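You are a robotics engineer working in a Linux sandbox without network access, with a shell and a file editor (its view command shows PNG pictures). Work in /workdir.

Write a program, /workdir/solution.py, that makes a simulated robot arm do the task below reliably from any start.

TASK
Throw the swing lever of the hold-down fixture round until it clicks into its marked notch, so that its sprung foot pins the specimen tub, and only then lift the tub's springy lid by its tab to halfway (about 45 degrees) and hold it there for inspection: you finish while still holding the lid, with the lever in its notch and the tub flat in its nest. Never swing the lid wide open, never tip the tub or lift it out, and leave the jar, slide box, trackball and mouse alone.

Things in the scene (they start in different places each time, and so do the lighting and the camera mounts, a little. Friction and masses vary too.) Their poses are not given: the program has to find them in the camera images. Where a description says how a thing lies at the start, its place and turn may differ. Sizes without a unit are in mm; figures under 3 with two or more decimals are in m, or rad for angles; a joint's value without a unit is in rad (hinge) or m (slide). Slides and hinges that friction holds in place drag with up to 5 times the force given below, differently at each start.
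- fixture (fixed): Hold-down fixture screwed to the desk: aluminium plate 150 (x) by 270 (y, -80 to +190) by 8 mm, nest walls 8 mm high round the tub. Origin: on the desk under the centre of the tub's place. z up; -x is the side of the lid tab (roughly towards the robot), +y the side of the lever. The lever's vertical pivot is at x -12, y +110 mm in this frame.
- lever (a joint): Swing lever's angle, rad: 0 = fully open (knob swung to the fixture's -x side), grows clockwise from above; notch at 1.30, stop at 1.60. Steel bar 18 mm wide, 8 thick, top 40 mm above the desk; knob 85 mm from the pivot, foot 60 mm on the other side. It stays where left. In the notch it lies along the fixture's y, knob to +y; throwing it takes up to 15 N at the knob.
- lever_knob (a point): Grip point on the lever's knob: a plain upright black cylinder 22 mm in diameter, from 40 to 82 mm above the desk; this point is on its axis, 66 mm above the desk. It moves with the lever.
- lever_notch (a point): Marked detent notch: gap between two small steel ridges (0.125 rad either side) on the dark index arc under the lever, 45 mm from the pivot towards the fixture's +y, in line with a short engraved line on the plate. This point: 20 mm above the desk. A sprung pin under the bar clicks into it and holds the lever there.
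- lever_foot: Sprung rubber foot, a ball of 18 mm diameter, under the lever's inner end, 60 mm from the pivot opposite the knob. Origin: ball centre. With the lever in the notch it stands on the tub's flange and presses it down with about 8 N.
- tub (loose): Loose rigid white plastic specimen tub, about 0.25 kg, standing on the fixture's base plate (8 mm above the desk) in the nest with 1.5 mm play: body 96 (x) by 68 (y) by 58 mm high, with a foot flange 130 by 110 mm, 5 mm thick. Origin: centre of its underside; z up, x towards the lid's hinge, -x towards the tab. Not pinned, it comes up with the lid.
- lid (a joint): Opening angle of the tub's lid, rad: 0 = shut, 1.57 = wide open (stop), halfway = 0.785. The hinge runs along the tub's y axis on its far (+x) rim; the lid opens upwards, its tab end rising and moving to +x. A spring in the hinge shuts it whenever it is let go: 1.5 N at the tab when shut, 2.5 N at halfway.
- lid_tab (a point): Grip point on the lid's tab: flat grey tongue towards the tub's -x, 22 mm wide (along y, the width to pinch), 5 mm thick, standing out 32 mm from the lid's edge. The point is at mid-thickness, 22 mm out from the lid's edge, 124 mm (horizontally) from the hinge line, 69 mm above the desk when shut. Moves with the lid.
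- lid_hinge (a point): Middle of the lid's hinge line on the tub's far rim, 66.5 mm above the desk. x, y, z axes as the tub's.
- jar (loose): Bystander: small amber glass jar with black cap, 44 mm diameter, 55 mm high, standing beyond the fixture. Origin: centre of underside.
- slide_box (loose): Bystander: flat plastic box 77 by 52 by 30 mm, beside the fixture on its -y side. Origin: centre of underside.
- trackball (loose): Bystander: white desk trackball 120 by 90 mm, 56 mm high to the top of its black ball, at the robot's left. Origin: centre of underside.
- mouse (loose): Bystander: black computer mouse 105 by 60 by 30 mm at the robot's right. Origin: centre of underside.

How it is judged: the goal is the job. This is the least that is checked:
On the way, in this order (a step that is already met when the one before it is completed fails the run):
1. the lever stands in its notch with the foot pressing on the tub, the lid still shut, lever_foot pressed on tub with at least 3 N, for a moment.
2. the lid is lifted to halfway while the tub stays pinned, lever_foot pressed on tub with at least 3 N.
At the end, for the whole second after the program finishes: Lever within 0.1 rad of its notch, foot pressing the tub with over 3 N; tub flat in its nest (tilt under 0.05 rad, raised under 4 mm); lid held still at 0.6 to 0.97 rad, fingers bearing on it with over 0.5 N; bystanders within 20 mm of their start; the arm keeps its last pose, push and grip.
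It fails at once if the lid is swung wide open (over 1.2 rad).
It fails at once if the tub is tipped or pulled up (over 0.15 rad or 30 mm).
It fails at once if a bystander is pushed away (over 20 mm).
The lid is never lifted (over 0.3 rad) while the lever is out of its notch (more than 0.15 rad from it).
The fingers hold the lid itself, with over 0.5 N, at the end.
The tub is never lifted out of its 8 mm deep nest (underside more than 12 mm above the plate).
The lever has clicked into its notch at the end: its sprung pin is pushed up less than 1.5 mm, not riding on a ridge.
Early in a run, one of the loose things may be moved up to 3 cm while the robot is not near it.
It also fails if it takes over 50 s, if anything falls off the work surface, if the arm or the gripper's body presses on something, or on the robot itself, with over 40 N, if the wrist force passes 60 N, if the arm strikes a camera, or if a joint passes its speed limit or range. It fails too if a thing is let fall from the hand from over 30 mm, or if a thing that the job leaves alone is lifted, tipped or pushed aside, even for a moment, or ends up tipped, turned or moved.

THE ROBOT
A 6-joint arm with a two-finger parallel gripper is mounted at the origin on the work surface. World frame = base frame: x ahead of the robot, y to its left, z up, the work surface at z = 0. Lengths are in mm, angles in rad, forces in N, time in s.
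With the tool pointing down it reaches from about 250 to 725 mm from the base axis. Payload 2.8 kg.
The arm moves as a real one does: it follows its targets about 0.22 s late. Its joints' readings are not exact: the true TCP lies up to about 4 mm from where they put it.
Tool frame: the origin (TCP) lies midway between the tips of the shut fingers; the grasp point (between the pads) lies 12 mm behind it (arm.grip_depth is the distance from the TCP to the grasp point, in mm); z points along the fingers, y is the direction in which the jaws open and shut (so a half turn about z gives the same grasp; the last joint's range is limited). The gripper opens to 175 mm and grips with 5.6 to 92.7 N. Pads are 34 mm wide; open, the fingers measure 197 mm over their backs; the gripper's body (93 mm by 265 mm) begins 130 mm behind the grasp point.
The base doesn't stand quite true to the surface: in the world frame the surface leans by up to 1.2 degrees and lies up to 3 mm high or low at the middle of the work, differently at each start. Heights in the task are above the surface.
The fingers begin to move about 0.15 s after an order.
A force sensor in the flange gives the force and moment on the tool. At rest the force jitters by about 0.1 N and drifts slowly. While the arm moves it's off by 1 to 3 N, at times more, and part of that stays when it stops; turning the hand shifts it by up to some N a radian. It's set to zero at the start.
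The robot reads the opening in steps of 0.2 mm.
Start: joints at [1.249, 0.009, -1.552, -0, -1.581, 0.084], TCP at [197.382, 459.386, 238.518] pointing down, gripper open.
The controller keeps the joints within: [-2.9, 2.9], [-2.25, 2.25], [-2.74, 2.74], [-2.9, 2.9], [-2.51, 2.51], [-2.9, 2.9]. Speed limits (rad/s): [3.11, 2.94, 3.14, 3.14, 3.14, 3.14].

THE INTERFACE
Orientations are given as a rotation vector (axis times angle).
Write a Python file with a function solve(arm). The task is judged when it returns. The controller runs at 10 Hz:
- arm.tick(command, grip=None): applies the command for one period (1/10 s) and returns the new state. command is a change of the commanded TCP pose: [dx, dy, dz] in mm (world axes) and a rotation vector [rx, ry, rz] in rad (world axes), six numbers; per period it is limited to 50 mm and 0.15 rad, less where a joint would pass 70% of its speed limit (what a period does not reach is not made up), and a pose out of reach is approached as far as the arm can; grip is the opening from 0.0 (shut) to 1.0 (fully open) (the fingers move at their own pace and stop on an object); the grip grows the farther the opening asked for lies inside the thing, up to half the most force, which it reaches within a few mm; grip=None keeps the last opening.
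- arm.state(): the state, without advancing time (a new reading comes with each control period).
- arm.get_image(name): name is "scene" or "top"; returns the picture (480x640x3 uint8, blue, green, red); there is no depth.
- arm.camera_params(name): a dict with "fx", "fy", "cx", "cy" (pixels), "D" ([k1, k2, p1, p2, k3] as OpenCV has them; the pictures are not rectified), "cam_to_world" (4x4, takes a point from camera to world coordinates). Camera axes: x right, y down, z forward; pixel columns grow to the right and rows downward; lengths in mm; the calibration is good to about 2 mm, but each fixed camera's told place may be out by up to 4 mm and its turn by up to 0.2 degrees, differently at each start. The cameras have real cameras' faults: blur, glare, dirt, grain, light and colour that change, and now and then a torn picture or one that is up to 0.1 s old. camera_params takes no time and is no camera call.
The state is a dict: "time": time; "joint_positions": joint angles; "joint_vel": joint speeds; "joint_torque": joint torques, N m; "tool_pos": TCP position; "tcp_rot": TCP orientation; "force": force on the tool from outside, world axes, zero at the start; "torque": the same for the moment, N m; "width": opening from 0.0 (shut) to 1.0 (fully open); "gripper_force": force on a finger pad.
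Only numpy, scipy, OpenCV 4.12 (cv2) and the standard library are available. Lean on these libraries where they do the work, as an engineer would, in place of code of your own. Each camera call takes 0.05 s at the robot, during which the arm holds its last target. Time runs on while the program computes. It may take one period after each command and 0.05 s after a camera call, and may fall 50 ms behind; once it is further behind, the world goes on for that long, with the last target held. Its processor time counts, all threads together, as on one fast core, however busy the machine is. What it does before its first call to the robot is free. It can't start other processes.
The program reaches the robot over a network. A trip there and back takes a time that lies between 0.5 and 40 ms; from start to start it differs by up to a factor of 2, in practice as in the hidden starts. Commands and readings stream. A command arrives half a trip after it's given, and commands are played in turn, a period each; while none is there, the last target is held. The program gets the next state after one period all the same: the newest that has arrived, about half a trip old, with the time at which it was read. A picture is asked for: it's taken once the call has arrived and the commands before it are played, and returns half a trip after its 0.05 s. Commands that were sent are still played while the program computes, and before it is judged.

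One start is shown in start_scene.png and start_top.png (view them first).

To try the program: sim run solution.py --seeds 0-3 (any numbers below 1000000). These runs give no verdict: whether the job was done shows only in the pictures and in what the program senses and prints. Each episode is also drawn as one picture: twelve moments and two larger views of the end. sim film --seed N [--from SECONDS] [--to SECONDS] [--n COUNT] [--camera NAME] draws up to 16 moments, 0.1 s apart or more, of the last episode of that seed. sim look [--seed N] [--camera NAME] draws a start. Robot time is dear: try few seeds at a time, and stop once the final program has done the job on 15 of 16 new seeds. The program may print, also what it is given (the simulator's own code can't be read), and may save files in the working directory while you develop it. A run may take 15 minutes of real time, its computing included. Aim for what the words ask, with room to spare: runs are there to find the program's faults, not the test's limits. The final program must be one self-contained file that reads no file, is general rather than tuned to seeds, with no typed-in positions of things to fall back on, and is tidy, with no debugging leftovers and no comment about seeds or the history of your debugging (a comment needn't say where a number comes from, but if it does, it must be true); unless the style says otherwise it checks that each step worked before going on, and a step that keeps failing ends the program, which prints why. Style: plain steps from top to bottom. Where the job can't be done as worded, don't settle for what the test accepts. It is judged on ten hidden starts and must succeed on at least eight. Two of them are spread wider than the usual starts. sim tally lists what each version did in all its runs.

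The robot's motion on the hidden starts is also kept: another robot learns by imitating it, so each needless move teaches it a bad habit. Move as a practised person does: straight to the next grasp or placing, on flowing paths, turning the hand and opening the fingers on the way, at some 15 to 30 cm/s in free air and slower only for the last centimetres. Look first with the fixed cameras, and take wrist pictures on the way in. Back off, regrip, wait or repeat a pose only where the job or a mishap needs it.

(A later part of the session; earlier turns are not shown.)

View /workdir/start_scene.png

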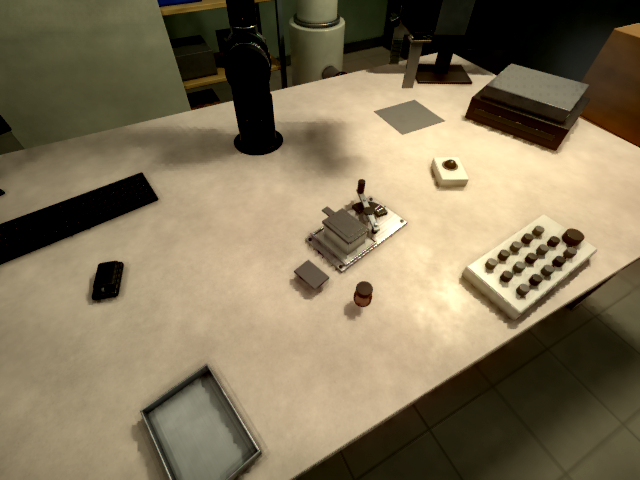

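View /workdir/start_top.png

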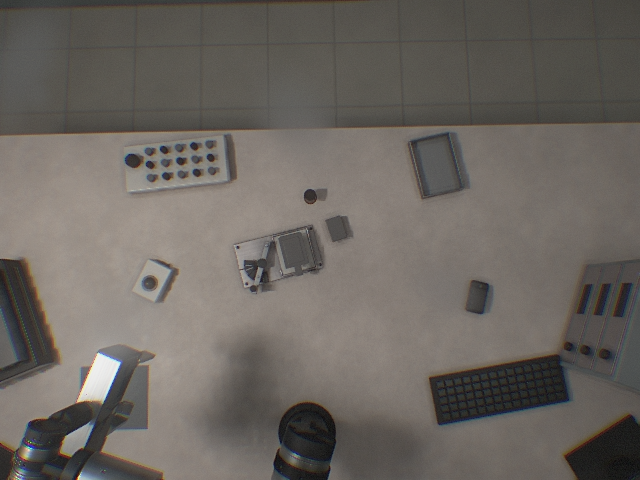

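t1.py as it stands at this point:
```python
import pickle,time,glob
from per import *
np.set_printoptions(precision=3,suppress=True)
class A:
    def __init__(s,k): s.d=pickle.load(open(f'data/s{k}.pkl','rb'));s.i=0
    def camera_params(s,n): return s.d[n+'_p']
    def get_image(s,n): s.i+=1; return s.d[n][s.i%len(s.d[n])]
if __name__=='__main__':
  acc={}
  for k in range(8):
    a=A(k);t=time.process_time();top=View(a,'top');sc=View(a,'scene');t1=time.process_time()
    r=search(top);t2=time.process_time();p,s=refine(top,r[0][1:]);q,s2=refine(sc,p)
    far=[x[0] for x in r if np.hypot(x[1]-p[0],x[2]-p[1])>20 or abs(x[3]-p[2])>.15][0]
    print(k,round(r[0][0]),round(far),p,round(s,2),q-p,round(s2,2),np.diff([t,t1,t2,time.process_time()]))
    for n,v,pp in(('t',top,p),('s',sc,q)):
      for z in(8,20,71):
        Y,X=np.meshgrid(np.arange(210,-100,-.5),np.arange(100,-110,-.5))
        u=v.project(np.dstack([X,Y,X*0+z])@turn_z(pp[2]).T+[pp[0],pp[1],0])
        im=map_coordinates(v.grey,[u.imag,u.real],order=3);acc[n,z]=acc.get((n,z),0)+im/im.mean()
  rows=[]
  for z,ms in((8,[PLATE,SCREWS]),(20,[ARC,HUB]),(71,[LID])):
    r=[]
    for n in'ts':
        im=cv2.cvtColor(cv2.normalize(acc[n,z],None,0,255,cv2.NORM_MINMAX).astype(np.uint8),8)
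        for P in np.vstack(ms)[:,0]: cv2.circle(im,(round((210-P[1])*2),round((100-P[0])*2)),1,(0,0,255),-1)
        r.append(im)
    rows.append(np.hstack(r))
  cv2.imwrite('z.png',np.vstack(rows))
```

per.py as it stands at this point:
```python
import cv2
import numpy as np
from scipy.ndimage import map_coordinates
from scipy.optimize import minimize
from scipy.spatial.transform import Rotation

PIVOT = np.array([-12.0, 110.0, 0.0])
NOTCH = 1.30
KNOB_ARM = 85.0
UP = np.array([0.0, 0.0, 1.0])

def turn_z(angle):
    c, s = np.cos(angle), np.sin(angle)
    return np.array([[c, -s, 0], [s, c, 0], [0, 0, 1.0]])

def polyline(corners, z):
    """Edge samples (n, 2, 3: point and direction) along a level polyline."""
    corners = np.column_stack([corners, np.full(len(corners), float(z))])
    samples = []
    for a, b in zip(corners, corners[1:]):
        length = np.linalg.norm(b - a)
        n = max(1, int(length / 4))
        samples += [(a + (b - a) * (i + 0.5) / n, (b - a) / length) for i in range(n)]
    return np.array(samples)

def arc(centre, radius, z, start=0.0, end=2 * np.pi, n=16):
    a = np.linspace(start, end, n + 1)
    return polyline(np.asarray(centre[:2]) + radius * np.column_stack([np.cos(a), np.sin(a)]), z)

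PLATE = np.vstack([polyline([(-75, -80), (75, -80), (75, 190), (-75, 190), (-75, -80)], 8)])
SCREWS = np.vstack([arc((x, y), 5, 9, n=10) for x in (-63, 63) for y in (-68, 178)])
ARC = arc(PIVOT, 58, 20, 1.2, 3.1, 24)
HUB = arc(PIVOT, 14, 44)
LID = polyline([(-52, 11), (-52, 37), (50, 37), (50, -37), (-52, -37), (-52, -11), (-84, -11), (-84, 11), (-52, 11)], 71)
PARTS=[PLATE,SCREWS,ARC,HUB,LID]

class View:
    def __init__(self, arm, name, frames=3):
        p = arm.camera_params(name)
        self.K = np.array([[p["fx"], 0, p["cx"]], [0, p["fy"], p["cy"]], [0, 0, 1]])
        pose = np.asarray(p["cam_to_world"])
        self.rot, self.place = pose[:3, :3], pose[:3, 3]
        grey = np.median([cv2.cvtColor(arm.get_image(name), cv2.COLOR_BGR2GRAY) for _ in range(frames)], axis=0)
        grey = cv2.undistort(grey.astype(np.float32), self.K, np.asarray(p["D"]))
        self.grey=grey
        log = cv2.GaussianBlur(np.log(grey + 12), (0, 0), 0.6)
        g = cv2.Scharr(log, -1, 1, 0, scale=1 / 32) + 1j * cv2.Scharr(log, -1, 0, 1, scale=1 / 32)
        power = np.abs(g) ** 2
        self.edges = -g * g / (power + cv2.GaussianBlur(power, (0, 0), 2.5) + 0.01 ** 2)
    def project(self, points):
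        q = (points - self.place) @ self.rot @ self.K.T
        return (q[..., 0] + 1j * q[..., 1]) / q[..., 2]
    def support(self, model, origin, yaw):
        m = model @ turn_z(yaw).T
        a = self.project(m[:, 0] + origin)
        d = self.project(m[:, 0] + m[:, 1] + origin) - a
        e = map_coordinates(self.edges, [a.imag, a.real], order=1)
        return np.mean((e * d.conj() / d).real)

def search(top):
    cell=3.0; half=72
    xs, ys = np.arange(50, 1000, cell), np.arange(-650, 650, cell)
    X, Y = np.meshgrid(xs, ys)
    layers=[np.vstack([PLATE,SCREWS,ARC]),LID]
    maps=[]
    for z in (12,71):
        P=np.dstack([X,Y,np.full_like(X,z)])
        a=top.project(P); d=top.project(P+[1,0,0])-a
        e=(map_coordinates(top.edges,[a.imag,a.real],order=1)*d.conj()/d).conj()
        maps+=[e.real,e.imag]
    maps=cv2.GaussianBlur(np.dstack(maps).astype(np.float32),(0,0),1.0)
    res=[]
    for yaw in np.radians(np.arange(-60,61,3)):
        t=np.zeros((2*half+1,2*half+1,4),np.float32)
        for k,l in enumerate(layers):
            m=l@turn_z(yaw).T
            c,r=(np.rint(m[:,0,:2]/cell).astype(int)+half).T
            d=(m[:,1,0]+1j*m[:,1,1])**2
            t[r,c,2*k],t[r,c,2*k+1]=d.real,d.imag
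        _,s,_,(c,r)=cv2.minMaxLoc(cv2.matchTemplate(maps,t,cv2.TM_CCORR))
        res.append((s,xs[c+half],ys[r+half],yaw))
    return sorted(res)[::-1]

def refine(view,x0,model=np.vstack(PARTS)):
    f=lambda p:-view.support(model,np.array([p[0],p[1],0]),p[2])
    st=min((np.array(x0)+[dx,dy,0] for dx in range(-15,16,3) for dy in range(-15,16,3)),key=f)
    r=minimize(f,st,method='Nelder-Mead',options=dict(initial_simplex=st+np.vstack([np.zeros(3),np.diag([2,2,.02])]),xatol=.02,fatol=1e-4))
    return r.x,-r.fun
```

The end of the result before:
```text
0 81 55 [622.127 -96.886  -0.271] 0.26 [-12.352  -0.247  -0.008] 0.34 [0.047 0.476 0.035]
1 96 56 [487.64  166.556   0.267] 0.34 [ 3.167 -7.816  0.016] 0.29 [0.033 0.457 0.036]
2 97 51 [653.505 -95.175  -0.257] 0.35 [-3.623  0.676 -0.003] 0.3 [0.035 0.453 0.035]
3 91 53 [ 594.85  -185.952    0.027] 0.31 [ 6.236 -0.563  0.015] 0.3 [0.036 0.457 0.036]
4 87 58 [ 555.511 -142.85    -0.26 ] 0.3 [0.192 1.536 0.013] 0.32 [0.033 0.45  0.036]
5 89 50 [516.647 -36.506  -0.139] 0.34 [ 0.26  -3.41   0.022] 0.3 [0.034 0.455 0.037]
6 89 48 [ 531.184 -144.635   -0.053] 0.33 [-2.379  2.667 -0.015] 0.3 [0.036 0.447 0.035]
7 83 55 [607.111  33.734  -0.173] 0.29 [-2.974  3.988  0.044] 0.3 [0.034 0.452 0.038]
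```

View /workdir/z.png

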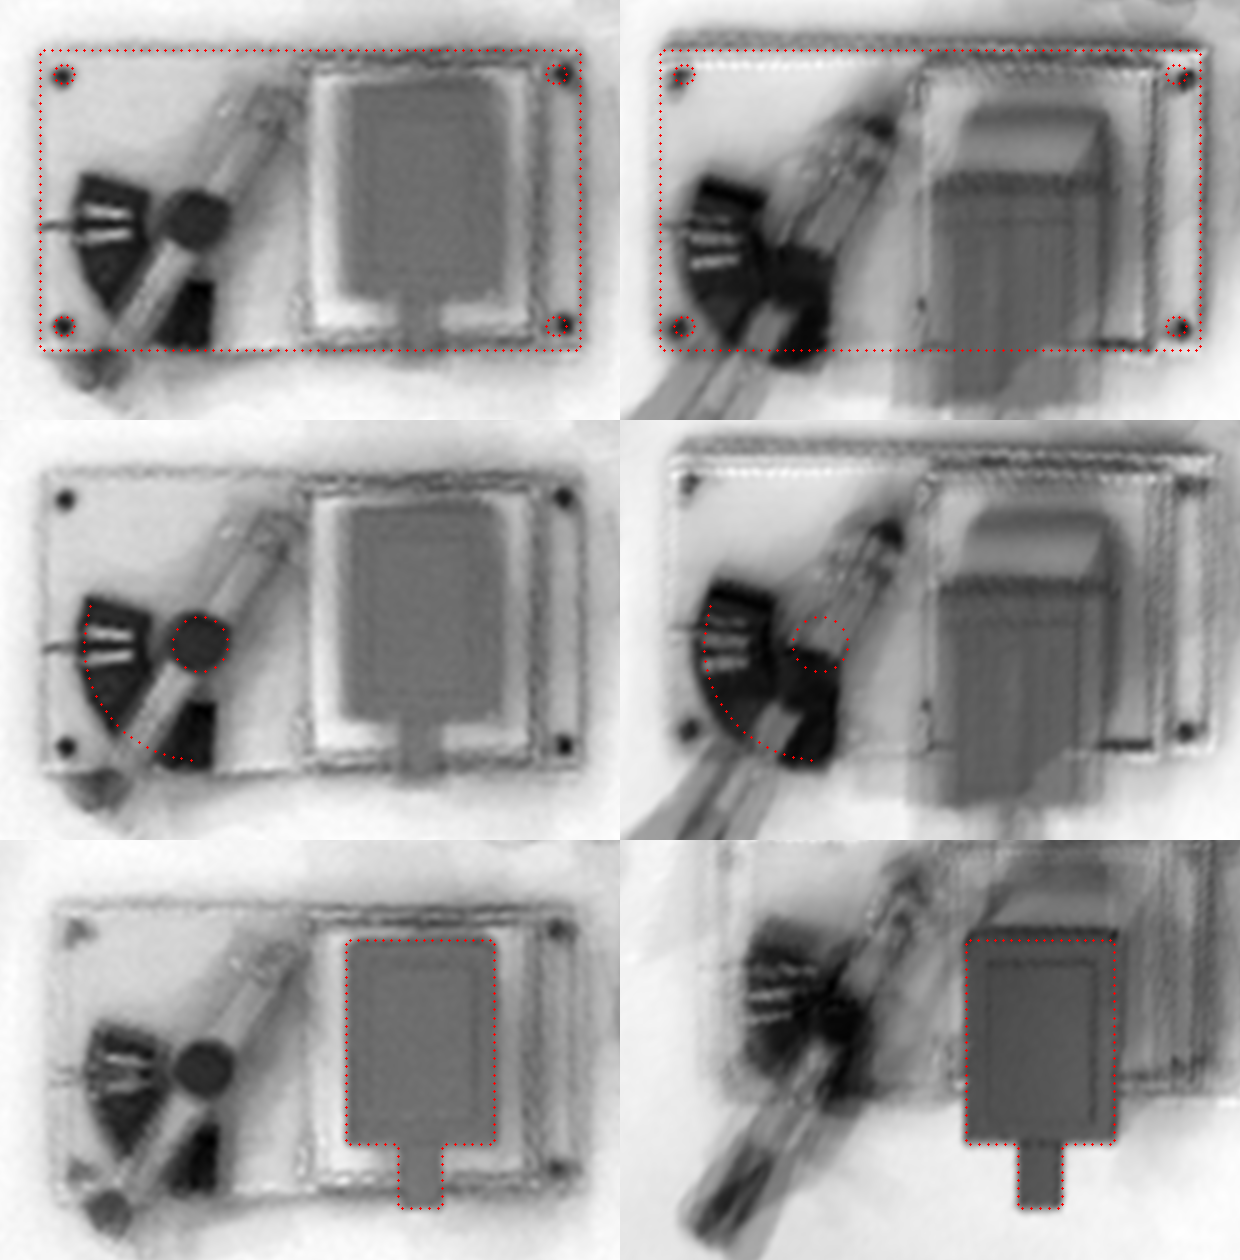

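```bash
cd /workdir; cat > t2.py <<'E'
from t1 import *
def grad(v):
    log = cv2.GaussianBlur(np.sqrt(v.grey + 4), (0, 0), 0.6)
    g = cv2.Scharr(log, -1, 1, 0, scale=1 / 32) + 1j * cv2.Scharr(log, -1, 0, 1, scale=1 / 32)
    v.g=g/np.sqrt(cv2.GaussianBlur(np.abs(g)**2,(0,0),4)+.03**2)
def sup(v,model,o,yaw,signed=True):
    m = model @ turn_z(yaw).T
    a = v.project(m[:, 0] + o); d = v.project(m[:, 0] + m[:, 1] + o) - a
    e=(map_coordinates(v.g,[a.imag,a.real],order=1)*d.conj()/abs(d)).imag
    return np.mean(e if signed else abs(e))
def nm(f,st,sc):
    st=np.array(st,float)
    r=minimize(lambda p:-f(p),st,method='Nelder-Mead',options=dict(initial_simplex=st+np.vstack([0*st,np.diag(sc)]),xatol=.01,fatol=1e-4));return r.x,-r.fun
def screws(a=65,b=125,r=4.5): return np.vstack([arc((x, 55+y), r, 10, n=12) for x in (-a, a) for y in (-b, b)])
def lid(x0,x1,w,t,tw,z=71): return polyline([(x0, 11), (x0, w), (x1, w), (x1, -w), (x0, -w), (x0, -tw), (t, -tw), (t, tw), (x0, tw)][::-1], z)
O=lambda p:np.array([p[0],p[1],0])
S=[]
for k in range(8):
    a=A(k);top=View(a,'top',5);sc=View(a,'scene',5);grad(top);grad(sc)
    p,_=refine(top,search(top)[0][1:]);q,_=refine(sc,p);row=[]
    for v,pp in((top,p),(sc,q)):
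        x,s=nm(lambda x:sup(v,screws(*x[3:]),O(x),x[2]),[*pp,63,125,4.5],[1,1,.01,1,1,1])
        L,s2=nm(lambda l:sup(v,lid(*l[:5])+[[0,l[5],0],[0,0,0]],O(x),x[2]+l[6],False),[-52,50,37,-84,11,0,0],[1,1,1,1,1,1,.01])
        H,s3=nm(lambda l:sup(v,arc(l[:2],l[2],44),O(x),x[2]),[-12,110,14],[1,1,1])
        R,s4=nm(lambda l:sup(v,arc(PIVOT,l[0],20,1.2,2.1),O(x),x[2]),[59],[1])
        print(k,x,round(s,2),'lid',L,round(s2,2),'hub',H,round(s3,2),R,round(s4,2))
E
python3 -c "
import numpy as np;np.set_printoptions(linewidth=200);exec(open('t2.py').read())"
```

```text
0 [618.159 -99.532  -0.292  62.32  125.576   4.799] 1.91 lid [-52.301  50.274  39.142 -83.852  11.14    0.449  -0.009] 1.32 hub [-12.297 110.765  16.018] 1.19 [66.109] 1.41
0 [607.787 -99.53   -0.286  62.896 126.32    4.378] 1.8 lid [-51.031  51.479  38.694 -85.039  11.118   0.576  -0.012] 1.65 hub [-3.8   97.446  3.775] 1.17 [64.711] 1.28
1 [487.041 165.466   0.27   61.945 125.463   5.011] 1.77 lid [-51.495  51.577  37.998 -83.486  11.344   0.788  -0.005] 1.39 hub [-11.631 111.155  16.414] 0.96 [65.656] 1.51
1 [491.309 156.768   0.267  61.923 124.344   4.811] 1.2 lid [-50.967  49.669  37.997 -82.972  12.925   1.728   0.012] 1.32 hub [-15.268  98.805  16.956] 0.63 [65.141] 1.72
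2 [653.773 -94.853  -0.248  62.093 125.762   5.102] 1.91 lid [-54.097  49.292  39.327 -83.914  10.53    0.093  -0.002] 1.09 hub [-11.723 111.608  14.921] 1.36 [64.18] 1.48
2 [647.474 -93.394  -0.236  62.126 125.553   4.924] 1.64 lid [-49.624  50.376  37.982 -82.002  10.883   0.072  -0.02 ] 1.46 hub [-10.099 108.461  15.729] 1.09 [64.953] 1.45
3 [ 595.533 -188.935    0.049   61.928  125.103    4.741] 1.99 lid [-51.906  48.099  36.697 -83.902  11.145   2.811  -0.027] 1.18 hub [-12.7   111.346  15.35 ] 1.51 [65.344] 1.62
3 [ 597.299 -186.424    0.055   61.431  124.173    5.012] 1.61 lid [-50.574  54.606  36.507 -82.576  11.073   1.884   0.016] 1.37 hub [-12.95  106.475  16.186] 0.95 [63.695] 1.07
4 [ 557.115 -145.756   -0.256   61.837  125.162    4.535] 1.94 lid [-51.275  49.744  37.736 -82.843  10.826   1.615  -0.012] 1.39 hub [-11.864 112.072  15.618] 1.49 [65.547] 1.53
4 [ 553.927 -142.664   -0.251   63.215  125.853    4.592] 1.71 lid [-51.347  51.707  38.212 -85.208  10.771   1.602  -0.   ] 1.73 hub [ -4.037 101.41    6.64 ] 0.84 [65.477] 1.62
5 [516.226 -37.254  -0.132  61.951 125.21    4.895] 2.0 lid [-52.336  50.989  39.314 -84.331  10.813  -0.6    -0.013] 1.28 hub [-11.76  110.508  15.402] 1.26 [64.406] 1.81
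5 [516.327 -39.014  -0.119  62.398 125.999   5.136] 1.63 lid [-50.428  50.753  38.833 -83.361  11.449  -0.606  -0.013] 1.68 hub [-10.301 104.717  16.536] 0.91 [65.664] 1.59
6 [ 528.308 -148.639   -0.071   62.315  125.678    4.809] 2.09 lid [-51.62   49.644  37.999 -83.62   10.606   2.195  -0.011] 1.49 hub [-11.552 112.181  15.277] 1.65 [65.57] 1.57
6 [ 528.923 -143.98    -0.072   62.767  125.327    4.292] 1.71 lid [-52.45   51.12   37.485 -84.731  13.501   2.638   0.012] 1.41 hub [-11.322 108.357  16.93 ] 0.75 [64.727] 1.85
7 [607.534  31.223  -0.166  62.308 125.787   4.732] 2.04 lid [-51.682  50.26   37.508 -83.665  10.744   1.453  -0.002] 1.3 hub [-11.618 110.868  15.51 ] 1.28 [65.352] 1.63
7 [604.725  36.906  -0.154  62.734 127.351   6.086] 1.37 lid [-51.688  49.447  36.976 -83.936  11.401   0.208   0.004] 1.28 hub [-11.835 107.578  18.964] 0.39 [67.227] 1.17
```

```bash
cd /workdir; cat > head.py <<'E'
"""Throw the hold-down lever into its notch, then lift the tub's lid to halfway and hold it.

Lengths are in mm, angles in rad, forces in N, time in s.
"""
import cv2
import numpy as np
from scipy.interpolate import BPoly
from scipy.ndimage import map_coordinates
from scipy.optimize import minimize
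from scipy.spatial.transform import Rotation, Slerp

# The fixture and the tub, in the fixture's frame.
PIVOT = np.array([-12.0, 110.0, 0.0])
NOTCH = 1.30
KNOB_ARM = 85.0
HINGE = np.array([51.0, 0.0, 66.5])
HALFWAY = 0.785
PINCH_WIDTH = 22.0      # of the knob and of the tab alike

# The robot.
PERIOD = 0.1
FULL_OPENING = 175.0
UP = np.array([0.0, 0.0, 1.0])


class StepFailed(Exception):
    pass


def turn_z(angle):
    c, s = np.cos(angle), np.sin(angle)
    return np.array([[c, -s, 0], [s, c, 0], [0, 0, 1]])


def turn_y(angle):
    c, s = np.cos(angle), np.sin(angle)
    return np.array([[c, 0, s], [0, 1, 0], [-s, 0, c]])


# ---------------------------------------------------------------- outlines
# An outline is an (n, 2, 3) array of short edge pieces, anticlockwise round the part.

def polyline(corners, z):
    corners = np.column_stack([corners, np.full(len(corners), z)])
    pieces = []
    for a, b in zip(corners, corners[1:]):
        points = np.linspace(a, b, max(2, int(np.linalg.norm(b - a) / 4) + 1))
        pieces += zip(points, points[1:])
    return np.array(pieces)


def arc(centre, radius, z, start=0.0, end=2 * np.pi, pieces=16):
    a = np.linspace(start, end, pieces + 1)
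    return polyline(np.asarray(centre)[:2] + radius * np.column_stack([np.cos(a), np.sin(a)]), z)


PLATE = polyline([(-75, -80), (75, -80), (75, 190), (-75, 190), (-75, -80)], 8)
SCREWS = np.vstack([arc((x, y), 4.8, 10) for x in (-62, 62) for y in (-71.5, 179.5)])
DARK_PARTS = np.vstack([SCREWS, arc(PIVOT, 64, 20, 1.2, 2.1, 12), arc(PIVOT, 15.5, 48)])
LID = polyline([(-51, -11), (-51, -38), (51, -38), (51, 38), (-51, 38), (-51, 11),
                (-83, 11), (-83, -11), (-51, -11)], 71)
# The lever as it lies in the notch, measured from its pivot.
BAR = np.vstack([polyline([(x, near), (x, far)], 40) for x in (-9, 9) for near, far in ((20, 70), (-20, -66))])
KNOB_TOP = arc((0, KNOB_ARM), 11, 82, pieces=24)


# ---------------------------------------------------------------- seeing

class View:
    """The edges that one camera sees. Pixels and gradients are complex: column + 1j * row."""

    def __init__(self, arm, name, frames):
        params = arm.camera_params(name)
        self.matrix = np.array([[params["fx"], 0, params["cx"]], [0, params["fy"], params["cy"]], [0, 0, 1]])
        pose = np.asarray(params["cam_to_world"])
        self.axes, self.place = pose[:3, :3], pose[:3, 3]
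        grey = np.median([cv2.cvtColor(arm.get_image(name), cv2.COLOR_BGR2GRAY) for _ in range(frames)], axis=0)
        grey = cv2.undistort(grey.astype(np.float32), self.matrix, np.asarray(params["D"]))
        grey = cv2.GaussianBlur(np.sqrt(grey + 4), (0, 0), 0.6)
        slope = (cv2.Scharr(grey, -1, 1, 0) + 1j * cv2.Scharr(grey, -1, 0, 1)) / 32
        # Dividing by the local contrast evens out glare, shade and dirt.
        self.edges = slope / np.sqrt(cv2.GaussianBlur(np.abs(slope) ** 2, (0, 0), 3) + 0.05 ** 2)

    def project(self, points):
        q = (points - self.place) @ (self.axes @ self.matrix.T)
        return (q[..., 0] + 1j * q[..., 1]) / q[..., 2]

    def gradient(self, pieces):
        """Gradient at each piece: real along it, imaginary across it (positive if darker inside)."""
        ends = self.project(pieces)
        middle, along = ends.mean(axis=-1), ends[..., 1] - ends[..., 0]
        return map_coordinates(self.edges, [middle.imag, middle.real], order=1) * np.abs(along) / along

    def dark_match(self, pieces):
        return self.gradient(pieces).imag.mean(axis=-1)

    def edge_match(self, pieces):
        gradient = self.gradient(pieces)
        return (np.abs(gradient.imag) - np.abs(gradient.real)).mean(axis=-1)


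class Fixture:
    """The fixture's pose in the world."""

    def __init__(self, x, y, yaw, z=0.0):
        self.origin, self.yaw, self.axes = np.array([x, y, z]), yaw, turn_z(yaw)

    def world(self, points):
        return points @ self.axes.T + self.origin


def search_desk(top):
    """Rough (x, y, yaw) of the fixture: correlate edge directions over all the arm can reach."""
    cell, half = 4.0, 54
    xs, ys = np.arange(0, 1000, cell), np.arange(-800, 800, cell)
    x, y = np.meshgrid(xs, ys)
    layers = {12: np.vstack([PLATE, DARK_PARTS]), 71: LID}
    channels = []
    for z in layers:
        cells = np.dstack([x, y, np.full_like(x, z)])
        g = top.gradient(cells[:, :, None] + [[-1, 0, 0], [1, 0, 0]])
        doubled = -g.conj() ** 2 / (1 + np.abs(g) ** 2)
        channels += [doubled.real, doubled.imag]
    desk = cv2.GaussianBlur(np.dstack(channels).astype(np.float32), (0, 0), 0.8)
    found = []
    for yaw in np.radians(np.arange(-75, 76, 3)):
        template = np.zeros((2 * half + 1, 2 * half + 1, 4), np.float32)
        for k, outline in enumerate(layers.values()):
            pieces = outline @ turn_z(yaw).T
            column, row = (np.rint(pieces.mean(axis=1)[:, :2] / cell).astype(int) + half).T
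            dx, dy, _ = (pieces[:, 1] - pieces[:, 0]).T
            doubled = 2 * np.arctan2(dy, dx)
            template[row, column, 2 * k], template[row, column, 2 * k + 1] = np.cos(doubled), np.sin(doubled)
        _, score, _, (column, row) = cv2.minMaxLoc(cv2.matchTemplate(desk, template, cv2.TM_CCORR))
        found.append((score, xs[column + half], ys[row + half], yaw))
    return np.array(max(found)[1:])


def fit_fixture(view, guess, reach):
    """The fixture as this camera sees it if the desk is at z = 0, and how well that matches."""
    def misfit(pose):
        fixture = Fixture(*pose)
        return -view.dark_match(fixture.world(DARK_PARTS)) - 0.5 * view.edge_match(fixture.world(LID))

    shifts = np.arange(-reach, reach + 1, 3)
    start = min((guess + [dx, dy, turn] for dx in shifts for dy in shifts for turn in (-0.02, 0, 0.02)), key=misfit)
    simplex = start + np.vstack([np.zeros(3), np.diag([1.5, 1.5, 0.01])])
    best = minimize(misfit, start, method="Nelder-Mead", options={"initial_simplex": simplex, "xatol": 0.02})
    return best.x, -best.fun


def lever_match(view, fixture, angles):
    turns = np.array([turn_z(NOTCH - angle).T for angle in angles])[:, None]
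    return view.edge_match(fixture.world(BAR @ turns + PIVOT)) + view.dark_match(fixture.world(KNOB_TOP @ turns + PIVOT))


def fuse(views, seen):
    """One pose from both cameras' lines of sight and the desk's nominal height."""
    rows, values = [UP[None]], [[0.0]]
    for view, fixture in zip(views, seen):
        ray = (fixture.origin - view.place) / np.linalg.norm(fixture.origin - view.place)
        rows.append(np.eye(3) - np.outer(ray, ray))
        values.append(rows[-1] @ fixture.origin)
    x, y, z = np.linalg.lstsq(np.vstack(rows), np.hstack(values), rcond=None)[0]
    return Fixture(x, y, seen[0].yaw, z)


def find_fixture(arm):
    """The fixture's pose, its pose as each camera sees it, and the lever's angle."""
    for _ in range(3):
        top, scene = View(arm, "top", 3), View(arm, "scene", 3)
        top_pose, top_match = fit_fixture(top, search_desk(top), 6)
        scene_pose, scene_match = fit_fixture(scene, top_pose, 21)
        seen = {"top": Fixture(*top_pose), "scene": Fixture(*scene_pose)}
        angles = np.arange(-0.05, 1.65, 0.005)
        m1, m2 = lever_match(top, seen["top"], angles), lever_match(scene, seen["scene"], angles)
        print(top_pose, scene_pose-top_pose, np.array([top_match, scene_match, m1.max(), m2.max()]), angles[[m1.argmax(), m2.argmax()]])
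        return fuse((top, scene), list(seen.values())), seen, angles[(m1 + m2).argmax()]
E
cat > t3.py <<'E'
from t1 import A
import time,glob,sys
from head import *
np.set_printoptions(linewidth=200)
for k in range(8):
    t=time.process_time();f,s,a=find_fixture(A(k));print('   ',f.origin,a,time.process_time()-t)
E
python3 t3.py
cat head.py > e1.py; cat >> e1.py <<'E'

np.set_printoptions(precision=2,suppress=True,linewidth=200)
DOWN=np.diag([-1.,1,-1])
class Hand:
    def __init__(s,arm):
        s.arm=arm;s.st=arm.state();s.p=np.array(s.st['tool_pos']);s.R=Rotation.from_rotvec(s.st['tcp_rot']).as_matrix()
    def step(s,p=None,R=None,w=None):
        p=s.p if p is None else p;R=s.R if R is None else R
        s.st=s.arm.tick(np.r_[p-s.p,Rotation.from_matrix(R@s.R.T).as_rotvec()],None if w is None else w/175);s.p,s.R=p,R
    def fly(s,via,R,w,T):
        c=BPoly(np.array([s.p]+via)[:,None],[0,1]);sl=Slerp([0,1],Rotation.from_matrix([s.R,R]))
        for u in np.linspace(0,1,int(T*10)+1)[1:]:
            u=u*u*(3-2*u);s.step(c(u),sl(u).as_matrix(),w)
def solve(arm):
    f,seen,a0=find_fixture(arm);h=Hand(arm)
    def pose(a):
        A=f.axes@turn_z(NOTCH-a);return f.world(PIVOT)+A@[0,85,58],A@np.diag([1.,-1,-1]),A
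    p,R,A=pose(a0)
    h.fly([p+[0,0,150],p+[0,0,70],p],R,50,3)
    def log(tag,A,p):
        st=h.st;print(tag,'%.2f'%st['time'],'cmd',(h.p-p)@A,'pos',(st['tool_pos']-p)@A,'F',st['force']@A,'T',st['torque']@A,'w %.1f g %.1f'%(st['width']*175,st['gripper_force']))
    for i in range(6): h.step(w=36);log('rest',A,p)
    print(h.st['joint_positions'])
    F0=h.st['force'];off=np.zeros(3)
    for w in list(np.arange(35,17,-1.))+[18]*4:
        fr=(h.st['force']-F0)@A[:,1]
        off+=A[:,1]*np.clip(fr*.03,-1,1)
        h.step(p+off,w=w);log('close %.0f'%w,A,p)
    for a in list(np.arange(a0,1.0,.05))+list(np.arange(1.0,1.40,.015))+list(np.arange(1.4,1.295,-.015))+[1.3]*4:
        q=(h.st['tool_pos']-f.world(PIVOT)-off)@f.axes;am=NOTCH+np.arctan2(q[0],q[1]);pm,_,Am=pose(am)
        fr=(h.st['force']-F0)@Am[:,1]
        off+=Am[:,1]*np.clip(fr*.02,-1,1)
        p,R,A=pose(a);log('%.3f %.3f %s'%(a,am,off@f.axes),Am,pm+off);h.step(p+off,R)
    for i in range(5): h.step(w=50);log('rel',A,p+off)
E
sim run e1.py --seeds 0-0
```

```text
[618.216 -98.564  -0.293] [-10.262  -0.347   0.004] [1.969 1.807 2.23  1.611] [0.245 0.27 ]
    [614.252 -99.364   2.374] 0.25499999999999984 0.582567416
[486.914 166.597   0.271] [ 3.824 -8.356 -0.002] [1.875 1.337 2.37  1.861] [0.26  0.255]
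    [487.161 163.937  -1.809] 0.25499999999999984 0.582168877
[653.921 -94.075  -0.247] [-5.655  1.068  0.009] [1.832 1.735 2.213 1.966] [0.14 0.16]
    [651.743 -93.922   1.448] 0.15499999999999992 0.5745891570000001
[ 594.74  -187.634    0.048] [3.244 1.538 0.008] [2.004 1.472 2.132 1.837] [0.315 0.33 ]
    [ 596.014 -186.778   -0.64 ] 0.31999999999999984 0.5678085750000004
[ 557.259 -144.429   -0.257] [-2.619  2.622  0.005] [2.098 1.881 2.347 2.103] [0.385 0.395]
    [ 556.497 -143.257    0.85 ] 0.3899999999999998 0.5719029170000001
[516.205 -36.557  -0.132] [ 0.354 -1.938  0.013] [2.028 1.744 2.582 1.63 ] [0.06  0.085]
    [516.162 -37.4    -0.289] 0.06499999999999993 0.59014809
[ 528.274 -147.028   -0.073] [0.485 4.385 0.003] [2.256 1.62  2.5   1.947] [0.315 0.315]
    [ 528.694 -144.886    0.292] 0.31499999999999984 0.6182526280000005
[607.575  32.375  -0.166] [-2.438  4.842  0.008] [2.09  1.352 2.021 2.031] [0.32 0.35]
    [607.036  34.113   1.147] 0.3399999999999998 0.5999516510000005
seed 0: ran (13.89 s, 0.61 s of it while the program computed)
  peaks (forces smoothed over 0.04 s; joint_speed as a share of its limit): {'wrist_N': 23.46, 'joint_speed': 0.29}
  printed:
    [618.25 -98.62  -0.29] [-10.21  -0.38   0.  ] [1.97 1.8  2.21 1.57] [0.24 0.27]
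    rest 4.08 cmd [0. 0. 0.] pos [ 0.24 -0.    2.45] F [ 0.95 -1.59 -0.29] T [-0.05 -0.04 -0.02] w 50.1 g 0.0
    rest 4.18 cmd [0. 0. 0.] pos [ 0.26 -0.05  1.43] F [ 1.03 -1.61 -0.47] T [-0.05 -0.04 -0.01] w 46.0 g 0.0
    rest 4.28 cmd [0. 0. 0.] pos [ 0.36 -0.01  1.06] F [ 1.39 -1.9  -0.52] T [-0.05 -0.05 -0.02] w 37.2 g 0.0
    rest 4.38 cmd [0. 0. 0.] pos [0.4  0.04 0.9 ] F [ 0.86 -1.83 -0.75] T [-0.07 -0.02 -0.02] w 36.1 g 0.0
    rest 4.48 cmd [0. 0. 0.] pos [0.38 0.05 0.79] F [ 1.11 -1.61 -0.52] T [-0.08 -0.04 -0.01] w 36.1 g 0.0
    rest 4.58 cmd [0. 0. 0.] pos [0.36 0.08 0.72] F [ 1.16 -1.9  -0.42] T [-0.06 -0.04 -0.02] w 35.9 g 0.0
    [ 0.2   0.32 -1.57  0.   -1.25 -0.56]
    close 35 4.68 cmd [0. 0. 0.] pos [0.35 0.09 0.67] F [ 0.53 -1.63 -0.05] T [-0.04 -0.02 -0.02] w 35.9 g 0.0
    close 34 4.78 cmd [0.   0.01 0.  ] pos [0.33 0.1  0.64] F [ 0.8  -1.64 -0.59] T [-0.06 -0.03 -0.02] w 35.4 g 0.0
    close 33 4.88 cmd [-0.    0.02  0.  ] pos [0.33 0.11 0.64] F [ 0.8  -1.59 -0.41] T [-0.07 -0.03 -0.01] w 34.4 g 0.0
    close 32 4.98 cmd [0.   0.03 0.  ] pos [0.32 0.12 0.62] F [ 0.97 -1.6  -0.63] T [-0.07 -0.03 -0.01] w 33.5 g 0.0
    close 31 5.08 cmd [0.   0.03 0.  ] pos [0.31 0.12 0.61] F [ 0.82 -1.73 -0.26] T [-0.05 -0.03 -0.01] w 32.6 g 0.0
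    close 30 5.18 cmd [0.   0.04 0.  ] pos [0.3  0.13 0.6 ] F [ 0.91 -1.69 -0.54] T [-0.05 -0.02 -0.02] w 31.4 g 0.0
    close 29 5.28 cmd [0.   0.05 0.  ] pos [0.29 0.12 0.6 ] F [ 0.78 -1.82 -0.41] T [-0.07 -0.02 -0.01] w 30.5 g 0.0
    close 28 5.38 cmd [-0.    0.05  0.  ] pos [0.28 0.14 0.59] F [ 0.95 -1.79 -0.17] T [-0.06 -0.02 -0.03] w 29.4 g 0.0
    close 27 5.48 cmd [0.   0.05 0.  ] pos [0.28 0.14 0.58] F [ 0.79 -1.7  -0.33] T [-0.08 -0.01 -0.  ] w 28.5 g 0.0
    close 26 5.58 cmd [-0.    0.06  0.  ] pos [0.27 0.14 0.58] F [ 0.68 -1.79 -0.33] T [-0.05 -0.03 -0.03] w 27.5 g 0.0
    close 25 5.68 cmd [0.   0.06 0.  ] pos [0.27 0.14 0.58] F [ 0.74 -1.89 -0.16] T [-0.07 -0.02 -0.02] w 26.4 g 0.0
    close 24 5.78 cmd [0.   0.06 0.  ] pos [0.31 0.45 0.51] F [-1.05  1.27  1.99] T [ 0.8   0.41 -0.  ] w 25.5 g 1.4
    close 23 5.88 cmd [-0.    0.16  0.  ] pos [0.38 0.87 0.42] F [-3.51  5.32  6.69] T [2.02 1.13 0.04] w 24.6 g 3.7
    close 22 5.98 cmd [0.   0.37 0.  ] pos [0.43 1.33 0.38] F [-3.23  7.97 10.06] T [2.71 1.04 0.04] w 23.6 g 4.9
    close 21 6.08 cmd [0.   0.67 0.  ] pos [0.42 1.81 0.34] F [-2.22 10.54 10.78] T [3.31 0.92 0.04] w 22.5 g 6.0
    close 20 6.18 cmd [0.   1.04 0.  ] pos [0.39 2.19 0.28] F [-1.8  10.91 14.87] T [3.65 0.78 0.04] w 21.8 g 18.2
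    close 19 6.28 cmd [0.   1.43 0.  ] pos [0.4  2.19 0.27] F [-1.4  10.55 15.64] T [3.46 0.66 0.08] w 21.4 g 46.4
    close 18 6.38 cmd [0.  1.8 0. ] pos [0.38 2.2  0.24] F [ 0.11  9.79 18.03] T [3.35 0.34 0.1 ] w 21.4 g 46.4
    close 18 6.48 cmd [0.   2.15 0.  ] pos [0.36 2.21 0.22] F [ 1.14  9.41 20.37] T [3.2  0.03 0.12] w 21.4 g 46.4
    close 18 6.58 cmd [-0.    2.49  0.  ] pos [0.32 2.22 0.22] F [ 3.42  7.34 18.43] T [ 2.69 -0.57  0.16] w 21.4 g 46.4
    close 18 6.68 cmd [-0.    2.77  0.  ] pos [0.32 2.23 0.24] F [ 4.32  6.05 17.25] T [ 2.39 -0.79  0.15] w 21.4 g 46.4
    close 18 6.78 cmd [0.   3.01 0.  ] pos [0.35 2.26 0.24] F [ 2.97  3.68 16.83] T [ 1.6  -0.47  0.16] w 21.4 g 46.4
    0.255 0.259 [-2.7   1.57  0.  ] 6.78 cmd [-0.35 -0.11  0.  ] pos [-0.   -0.86  0.24] F [ 2.95  3.69 16.83] T [ 1.6  -0.46  0.16] w 21.4 g 46.4
    0.305 0.259 [-2.77  1.61  0.  ] 6.88 cmd [-0.36 -0.08  0.  ] pos [ 0.   -0.93  0.23] F [ 2.61  2.15 16.18] T [ 1.19 -0.36  0.17] w 21.4 g 46.4
    0.355 0.259 [-2.81  1.63  0.  ] 6.98 cmd [ 3.87 -0.14  0.  ] pos [-0.   -0.97  0.23] F [ 1.86  0.78 15.92] T [ 0.8  -0.17  0.23] w 21.4 g 46.4
    0.405 0.268 [-2.79  1.62  0.  ] 7.08 cmd [ 7.42 -0.29  0.  ] pos [-0.   -0.92  0.31] F [ 3.48 -3.38  9.41] T [-0.06 -0.67  0.65] w 21.4 g 46.4
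    0.455 0.303 [-2.81  1.63  0.  ] 7.18 cmd [ 8.67 -0.47  0.  ] pos [-0.   -0.92  0.34] F [ 3.43 -0.37  9.  ] T [ 0.67 -0.62  0.62] w 21.4 g 46.5
    0.505 0.352 [-2.85  1.66  0.  ] 7.28 cmd [ 8.7  -0.49  0.  ] pos [-0.   -0.88  0.31] F [ 0.68  0.49 11.88] T [1.21 0.12 0.38] w 21.4 g 46.5
    0.555 0.401 [-2.9  1.7  0. ] 7.38 cmd [ 8.85 -0.52  0.  ] pos [ 0.   -0.85  0.34] F [ 0.71  1.21 12.66] T [1.46 0.17 0.36] w 21.4 g 46.5
    0.605 0.450 [-2.95  1.75  0.  ] 7.48 cmd [ 8.87 -0.54  0.  ] pos [ 0.   -0.82  0.35] F [ 0.95  2.01 12.82] T [1.55 0.24 0.35] w 21.4 g 46.5
    0.655 0.501 [-2.99  1.79  0.  ] 7.58 cmd [ 8.84 -0.52  0.  ] pos [ 0.   -0.78  0.36] F [ 1.39  1.32 12.04] T [1.56 0.27 0.34] w 21.4 g 46.5
    0.705 0.552 [-3.04  1.84  0.  ] 7.68 cmd [ 8.78 -0.53  0.  ] pos [-0.   -0.74  0.38] F [-0.32  2.03 13.05] T [1.6  0.35 0.3 ] w 21.4 g 46.5
    0.755 0.602 [-3.09  1.9   0.  ] 7.78 cmd [ 8.73 -0.53  0.  ] pos [ 0.   -0.71  0.38] F [ 1.21  2.42 12.1 ] T [1.62 0.37 0.29] w 21.4 g 46.5
    0.805 0.653 [-3.13  1.94  0.  ] 7.88 cmd [ 8.66 -0.5   0.  ] pos [ 0.   -0.67  0.4 ] F [ 0.31  1.74 13.39] T [1.58 0.45 0.28] w 21.4 g 46.5
    0.855 0.704 [-3.15  1.98  0.  ] 7.98 cmd [ 8.61 -0.48  0.  ] pos [ 0.  -0.6  0.4] F [-0.13  0.98 12.89] T [1.54 0.49 0.26] w 21.4 g 46.5
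    0.905 0.753 [-3.18  2.03  0.  ] 8.08 cmd [ 8.63 -0.49  0.  ] pos [ 0.   -0.54  0.4 ] F [ 0.94  1.6  12.78] T [1.52 0.56 0.29] w 21.4 g 46.4
    0.955 0.802 [-3.2   2.06  0.  ] 8.18 cmd [ 8.76 -0.49  0.  ] pos [-0.   -0.46  0.4 ] F [-0.2   0.82 13.25] T [1.46 0.79 0.36] w 21.4 g 46.4
    1.000 0.847 [-3.2   2.08  0.  ] 8.28 cmd [ 9.13 -0.51  0.  ] pos [-0.   -0.36  0.39] F [-1.57  0.02 14.  ] T [1.25 1.22 0.54] w 21.4 g 46.4
    1.015 0.898 [-3.18  2.02  0.  ] 8.38 cmd [ 8.66 -0.38  0.  ] pos [ 0.   -0.15  0.37] F [-1.35 -3.86 13.73] T [0.21 0.99 0.49] w 21.4 g 46.4
    1.030 0.946 [-3.14  1.9   0.  ] 8.48 cmd [ 5.86 -0.08  0.  ] pos [-0.    0.1   0.36] F [ 0.39 -7.07 13.88] T [-0.4   0.93  0.4 ] w 21.4 g 46.5
    1.045 0.983 [-3.09  1.75  0.  ] 8.58 cmd [4.02 0.07 0.  ] pos [0.   0.36 0.34] F [-0.16 -8.77 13.44] T [-0.93  1.11  0.37] w 21.4 g 46.5
    1.060 1.006 [-3.03  1.56  0.  ] 8.68 cmd [3.31 0.13 0.  ] pos [-0.    0.6   0.33] F [  0.39 -10.17  13.05] T [-1.19  0.84  0.37] w 21.4 g 46.5
    1.075 1.025 [-2.99  1.41  0.  ] 8.78 cmd [2.98 0.11 0.  ] pos [-0.    0.79  0.33] F [ 1.54 -8.86 13.08] T [-0.9   0.89  0.39] w 21.4 g 46.5
    1.090 1.041 [-2.95  1.27  0.  ] 8.88 cmd [2.86 0.09 0.  ] pos [-0.    0.95  0.34] F [ 0.24 -7.39 12.41] T [-0.61  1.01  0.39] w 21.4 g 46.5
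    1.105 1.057 [-2.92  1.14  0.  ] 8.98 cmd [2.83 0.09 0.  ] pos [0.   1.11 0.34] F [ 0.1  -7.36 13.2 ] T [-0.29  0.86  0.36] w 21.4 g 46.5
    1.120 1.072 [-2.89  1.02  0.  ] 9.08 cmd [2.81 0.07 0.  ] pos [0.   1.26 0.34] F [-0.29 -6.44 12.85] T [-0.05  0.98  0.36] w 21.4 g 46.5
    1.135 1.081 [-2.87  0.93  0.  ] 9.18 cmd [3.31 0.03 0.  ] pos [-0.    1.36  0.36] F [-1.49 -5.1  14.07] T [0.21 1.51 0.59] w 21.4 g 46.5
    1.150 1.097 [-2.86  0.86  0.  ] 9.28 cmd [3.23 0.01 0.  ] pos [-0.    1.47  0.38] F [-0.36 -4.13 13.87] T [0.47 1.32 0.52] w 21.4 g 46.5
    1.165 1.112 [-2.85  0.81  0.  ] 9.38 cmd [ 3.2  -0.01  0.  ] pos [0.   1.53 0.37] F [-0.69 -2.94 12.64] T [0.65 1.51 0.51] w 21.4 g 46.5
    1.180 1.128 [-2.84  0.75  0.  ] 9.48 cmd [ 3.14 -0.    0.  ] pos [-0.    1.62  0.39] F [ 0.56 -3.18 12.43] T [0.73 1.24 0.44] w 21.4 g 46.5
    1.195 1.143 [-2.83  0.71  0.  ] 9.58 cmd [ 3.11 -0.01  0.  ] pos [-0.    1.7   0.38] F [-1.19 -2.57 13.24] T [0.85 1.47 0.45] w 21.4 g 46.5
    1.210 1.159 [-2.82  0.65  0.  ] 9.68 cmd [3.06 0.   0.  ] pos [0.   1.78 0.39] F [ 0.49 -3.04 12.43] T [0.92 1.23 0.36] w 21.4 g 46.5
    1.225 1.174 [-2.82  0.61  0.  ] 9.78 cmd [ 3.04 -0.01  0.  ] pos [0.   1.85 0.38] F [-0.62 -2.43 12.41] T [1.01 1.41 0.38] w 21.4 g 46.5
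    1.240 1.190 [-2.81  0.57  0.  ] 9.88 cmd [ 2.99 -0.01  0.  ] pos [-0.    1.92  0.38] F [ 0.17 -2.26 12.09] T [1.07 1.23 0.34] w 21.4 g 46.5
    1.255 1.205 [-2.81  0.54  0.  ] 9.98 cmd [ 2.97 -0.02  0.  ] pos [0.   1.98 0.37] F [-0.73 -1.71 11.85] T [1.14 1.33 0.3 ] w 21.4 g 46.5
    1.270 1.221 [-2.81  0.54  0.  ] 10.08 cmd [ 2.92 -0.05  0.  ] pos [-0.    2.01  0.38] F [ 0.79 -0.25 11.58] T [1.16 1.15 0.29] w 21.4 g 46.5
    1.285 1.236 [-2.81  0.52  0.  ] 10.18 cmd [ 2.92 -0.04  0.  ] pos [-0.    2.06  0.37] F [ 0.35 -0.63 11.36] T [1.23 1.24 0.26] w 21.4 g 46.5
    1.300 1.251 [-2.81  0.5   0.  ] 10.28 cmd [ 2.89 -0.02  0.  ] pos [-0.    2.12  0.36] F [ 1.62 -1.47 11.03] T [1.2  1.1  0.24] w 21.4 g 46.5
    1.315 1.266 [-2.81  0.48  0.  ] 10.38 cmd [ 2.89 -0.04  0.  ] pos [-0.    2.15  0.35] F [ 0.01 -0.69 11.21] T [1.24 1.23 0.22] w 21.4 g 46.5
    1.330 1.281 [-2.81  0.48  0.  ] 10.48 cmd [ 2.86 -0.05  0.  ] pos [0.   2.18 0.36] F [ 1.67  0.06 10.85] T [1.26 1.05 0.19] w 21.4 g 46.4
    1.345 1.295 [-2.81  0.47  0.  ] 10.58 cmd [ 2.95 -0.04  0.  ] pos [0.   2.23 0.31] F [ 0.79 -0.63 11.11] T [1.23 1.3  0.2 ] w 21.4 g 46.4
    1.360 1.308 [-2.81  0.46  0.  ] 10.68 cmd [ 3.15 -0.04  0.  ] pos [-0.    2.27  0.3 ] F [ 1.28 -0.68 11.73] T [1.17 1.31 0.29] w 21.4 g 46.4
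    1.375 1.320 [-2.81  0.44  0.  ] 10.78 cmd [ 3.36 -0.05  0.  ] pos [-0.    2.31  0.3 ] F [-1.42 -0.94 12.9 ] T [1.29 1.71 0.39] w 21.4 g 46.4
    1.390 1.332 [-2.81  0.41  0.  ] 10.88 cmd [ 3.69 -0.06  0.  ] pos [-0.    2.36  0.31] F [-1.18 -0.98 12.98] T [1.11 1.71 0.49] w 21.4 g 46.4
    1.400 1.347 [-2.81  0.39  0.  ] 10.98 cmd [ 3.63 -0.05  0.  ] pos [0.   2.41 0.32] F [ 0.65 -1.11 11.15] T [1.11 1.52 0.45] w 21.4 g 46.4
    1.385 1.362 [-2.81  0.36  0.  ] 11.08 cmd [ 3.2  -0.03  0.  ] pos [0.   2.47 0.31] F [-0.78 -1.4  10.84] T [1.18 1.61 0.43] w 21.4 g 46.4
    1.370 1.376 [-2.81  0.34  0.  ] 11.18 cmd [0.76 0.01 0.  ] pos [0.   2.49 0.3 ] F [-0.14 -0.55 11.  ] T [1.25 1.45 0.37] w 21.4 g 46.4
    1.355 1.381 [-2.81  0.32  0.  ] 11.28 cmd [-0.97  0.02  0.  ] pos [0.   2.53 0.3 ] F [-0.17 -1.07 11.66] T [1.21 1.47 0.29] w 21.4 g 46.4
    1.340 1.381 [-2.81  0.29  0.  ] 11.38 cmd [-2.24 -0.01  0.  ] pos [-0.    2.55  0.31] F [-0.91 -0.86 12.27] T [1.23 1.55 0.09] w 21.4 g 46.4
    1.325 1.380 [-2.81  0.36  0.  ] 11.48 cmd [-3.42 -0.14  0.  ] pos [-0.    2.45  0.29] F [ 4.54  3.64 12.66] T [ 2.37  0.24 -0.31] w 21.4 g 46.4
    1.310 1.375 [-2.8   0.47  0.  ] 11.58 cmd [-4.27 -0.22  0.  ] pos [0.   2.32 0.3 ] F [ 5.94  5.61 13.03] T [ 2.73  0.02 -0.62] w 21.4 g 46.4
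    1.300 1.364 [-2.79  0.62  0.  ] 11.68 cmd [-4.55 -0.27  0.  ] pos [-0.    2.14  0.32] F [ 5.35  7.57 14.06] T [ 3.32  0.26 -0.65] w 21.4 g 46.4
    1.300 1.350 [-2.78  0.78  0.  ] 11.78 cmd [-4.25 -0.27  0.  ] pos [-0.    1.96  0.34] F [ 5.77  8.5  13.23] T [ 3.49  0.3  -0.64] w 21.4 g 46.4
    1.300 1.336 [-2.78  0.93  0.  ] 11.88 cmd [-3.09 -0.2   0.  ] pos [-0.    1.8   0.33] F [ 5.48  7.38 12.97] T [ 3.29  0.22 -0.61] w 21.4 g 46.4
    1.300 1.327 [-2.77  1.06  0.  ] 11.98 cmd [-2.34 -0.17  0.  ] pos [-0.    1.65  0.33] F [ 6.03  6.88 12.97] T [ 3.07  0.15 -0.56] w 21.4 g 46.4
    rel 12.18 cmd [0. 0. 0.] pos [2.06 1.64 0.32] F [ 6.16  5.26 13.36] T [ 2.64 -0.03 -0.63] w 21.4 g 46.4
    rel 12.28 cmd [0. 0. 0.] pos [ 1.79  1.03 -0.21] F [ 7.74 -4.05 -2.69] T [-0.15 -0.43 -0.05] w 25.5 g 0.0
    rel 12.38 cmd [0. 0. 0.] pos [ 0.73 -0.09 -1.44] F [ 4.79 -4.25 -0.32] T [-0.19 -0.16 -0.06] w 44.5 g 0.0
    rel 12.48 cmd [0. 0. 0.] pos [ 0.86 -0.56 -1.48] F [ 6.21 -3.97  0.17] T [-0.14 -0.21 -0.07] w 49.3 g 0.0
    rel 12.58 cmd [0. 0. 0.] pos [ 0.37 -0.53 -1.38] F [ 6.27 -3.49 -0.33] T [-0.14 -0.21 -0.06] w 49.9 g 0.0
seed 0 drawn, picture: /workdir/pics/film_9_0.png
1 run
```

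View /workdir/pics/film_9_0.png

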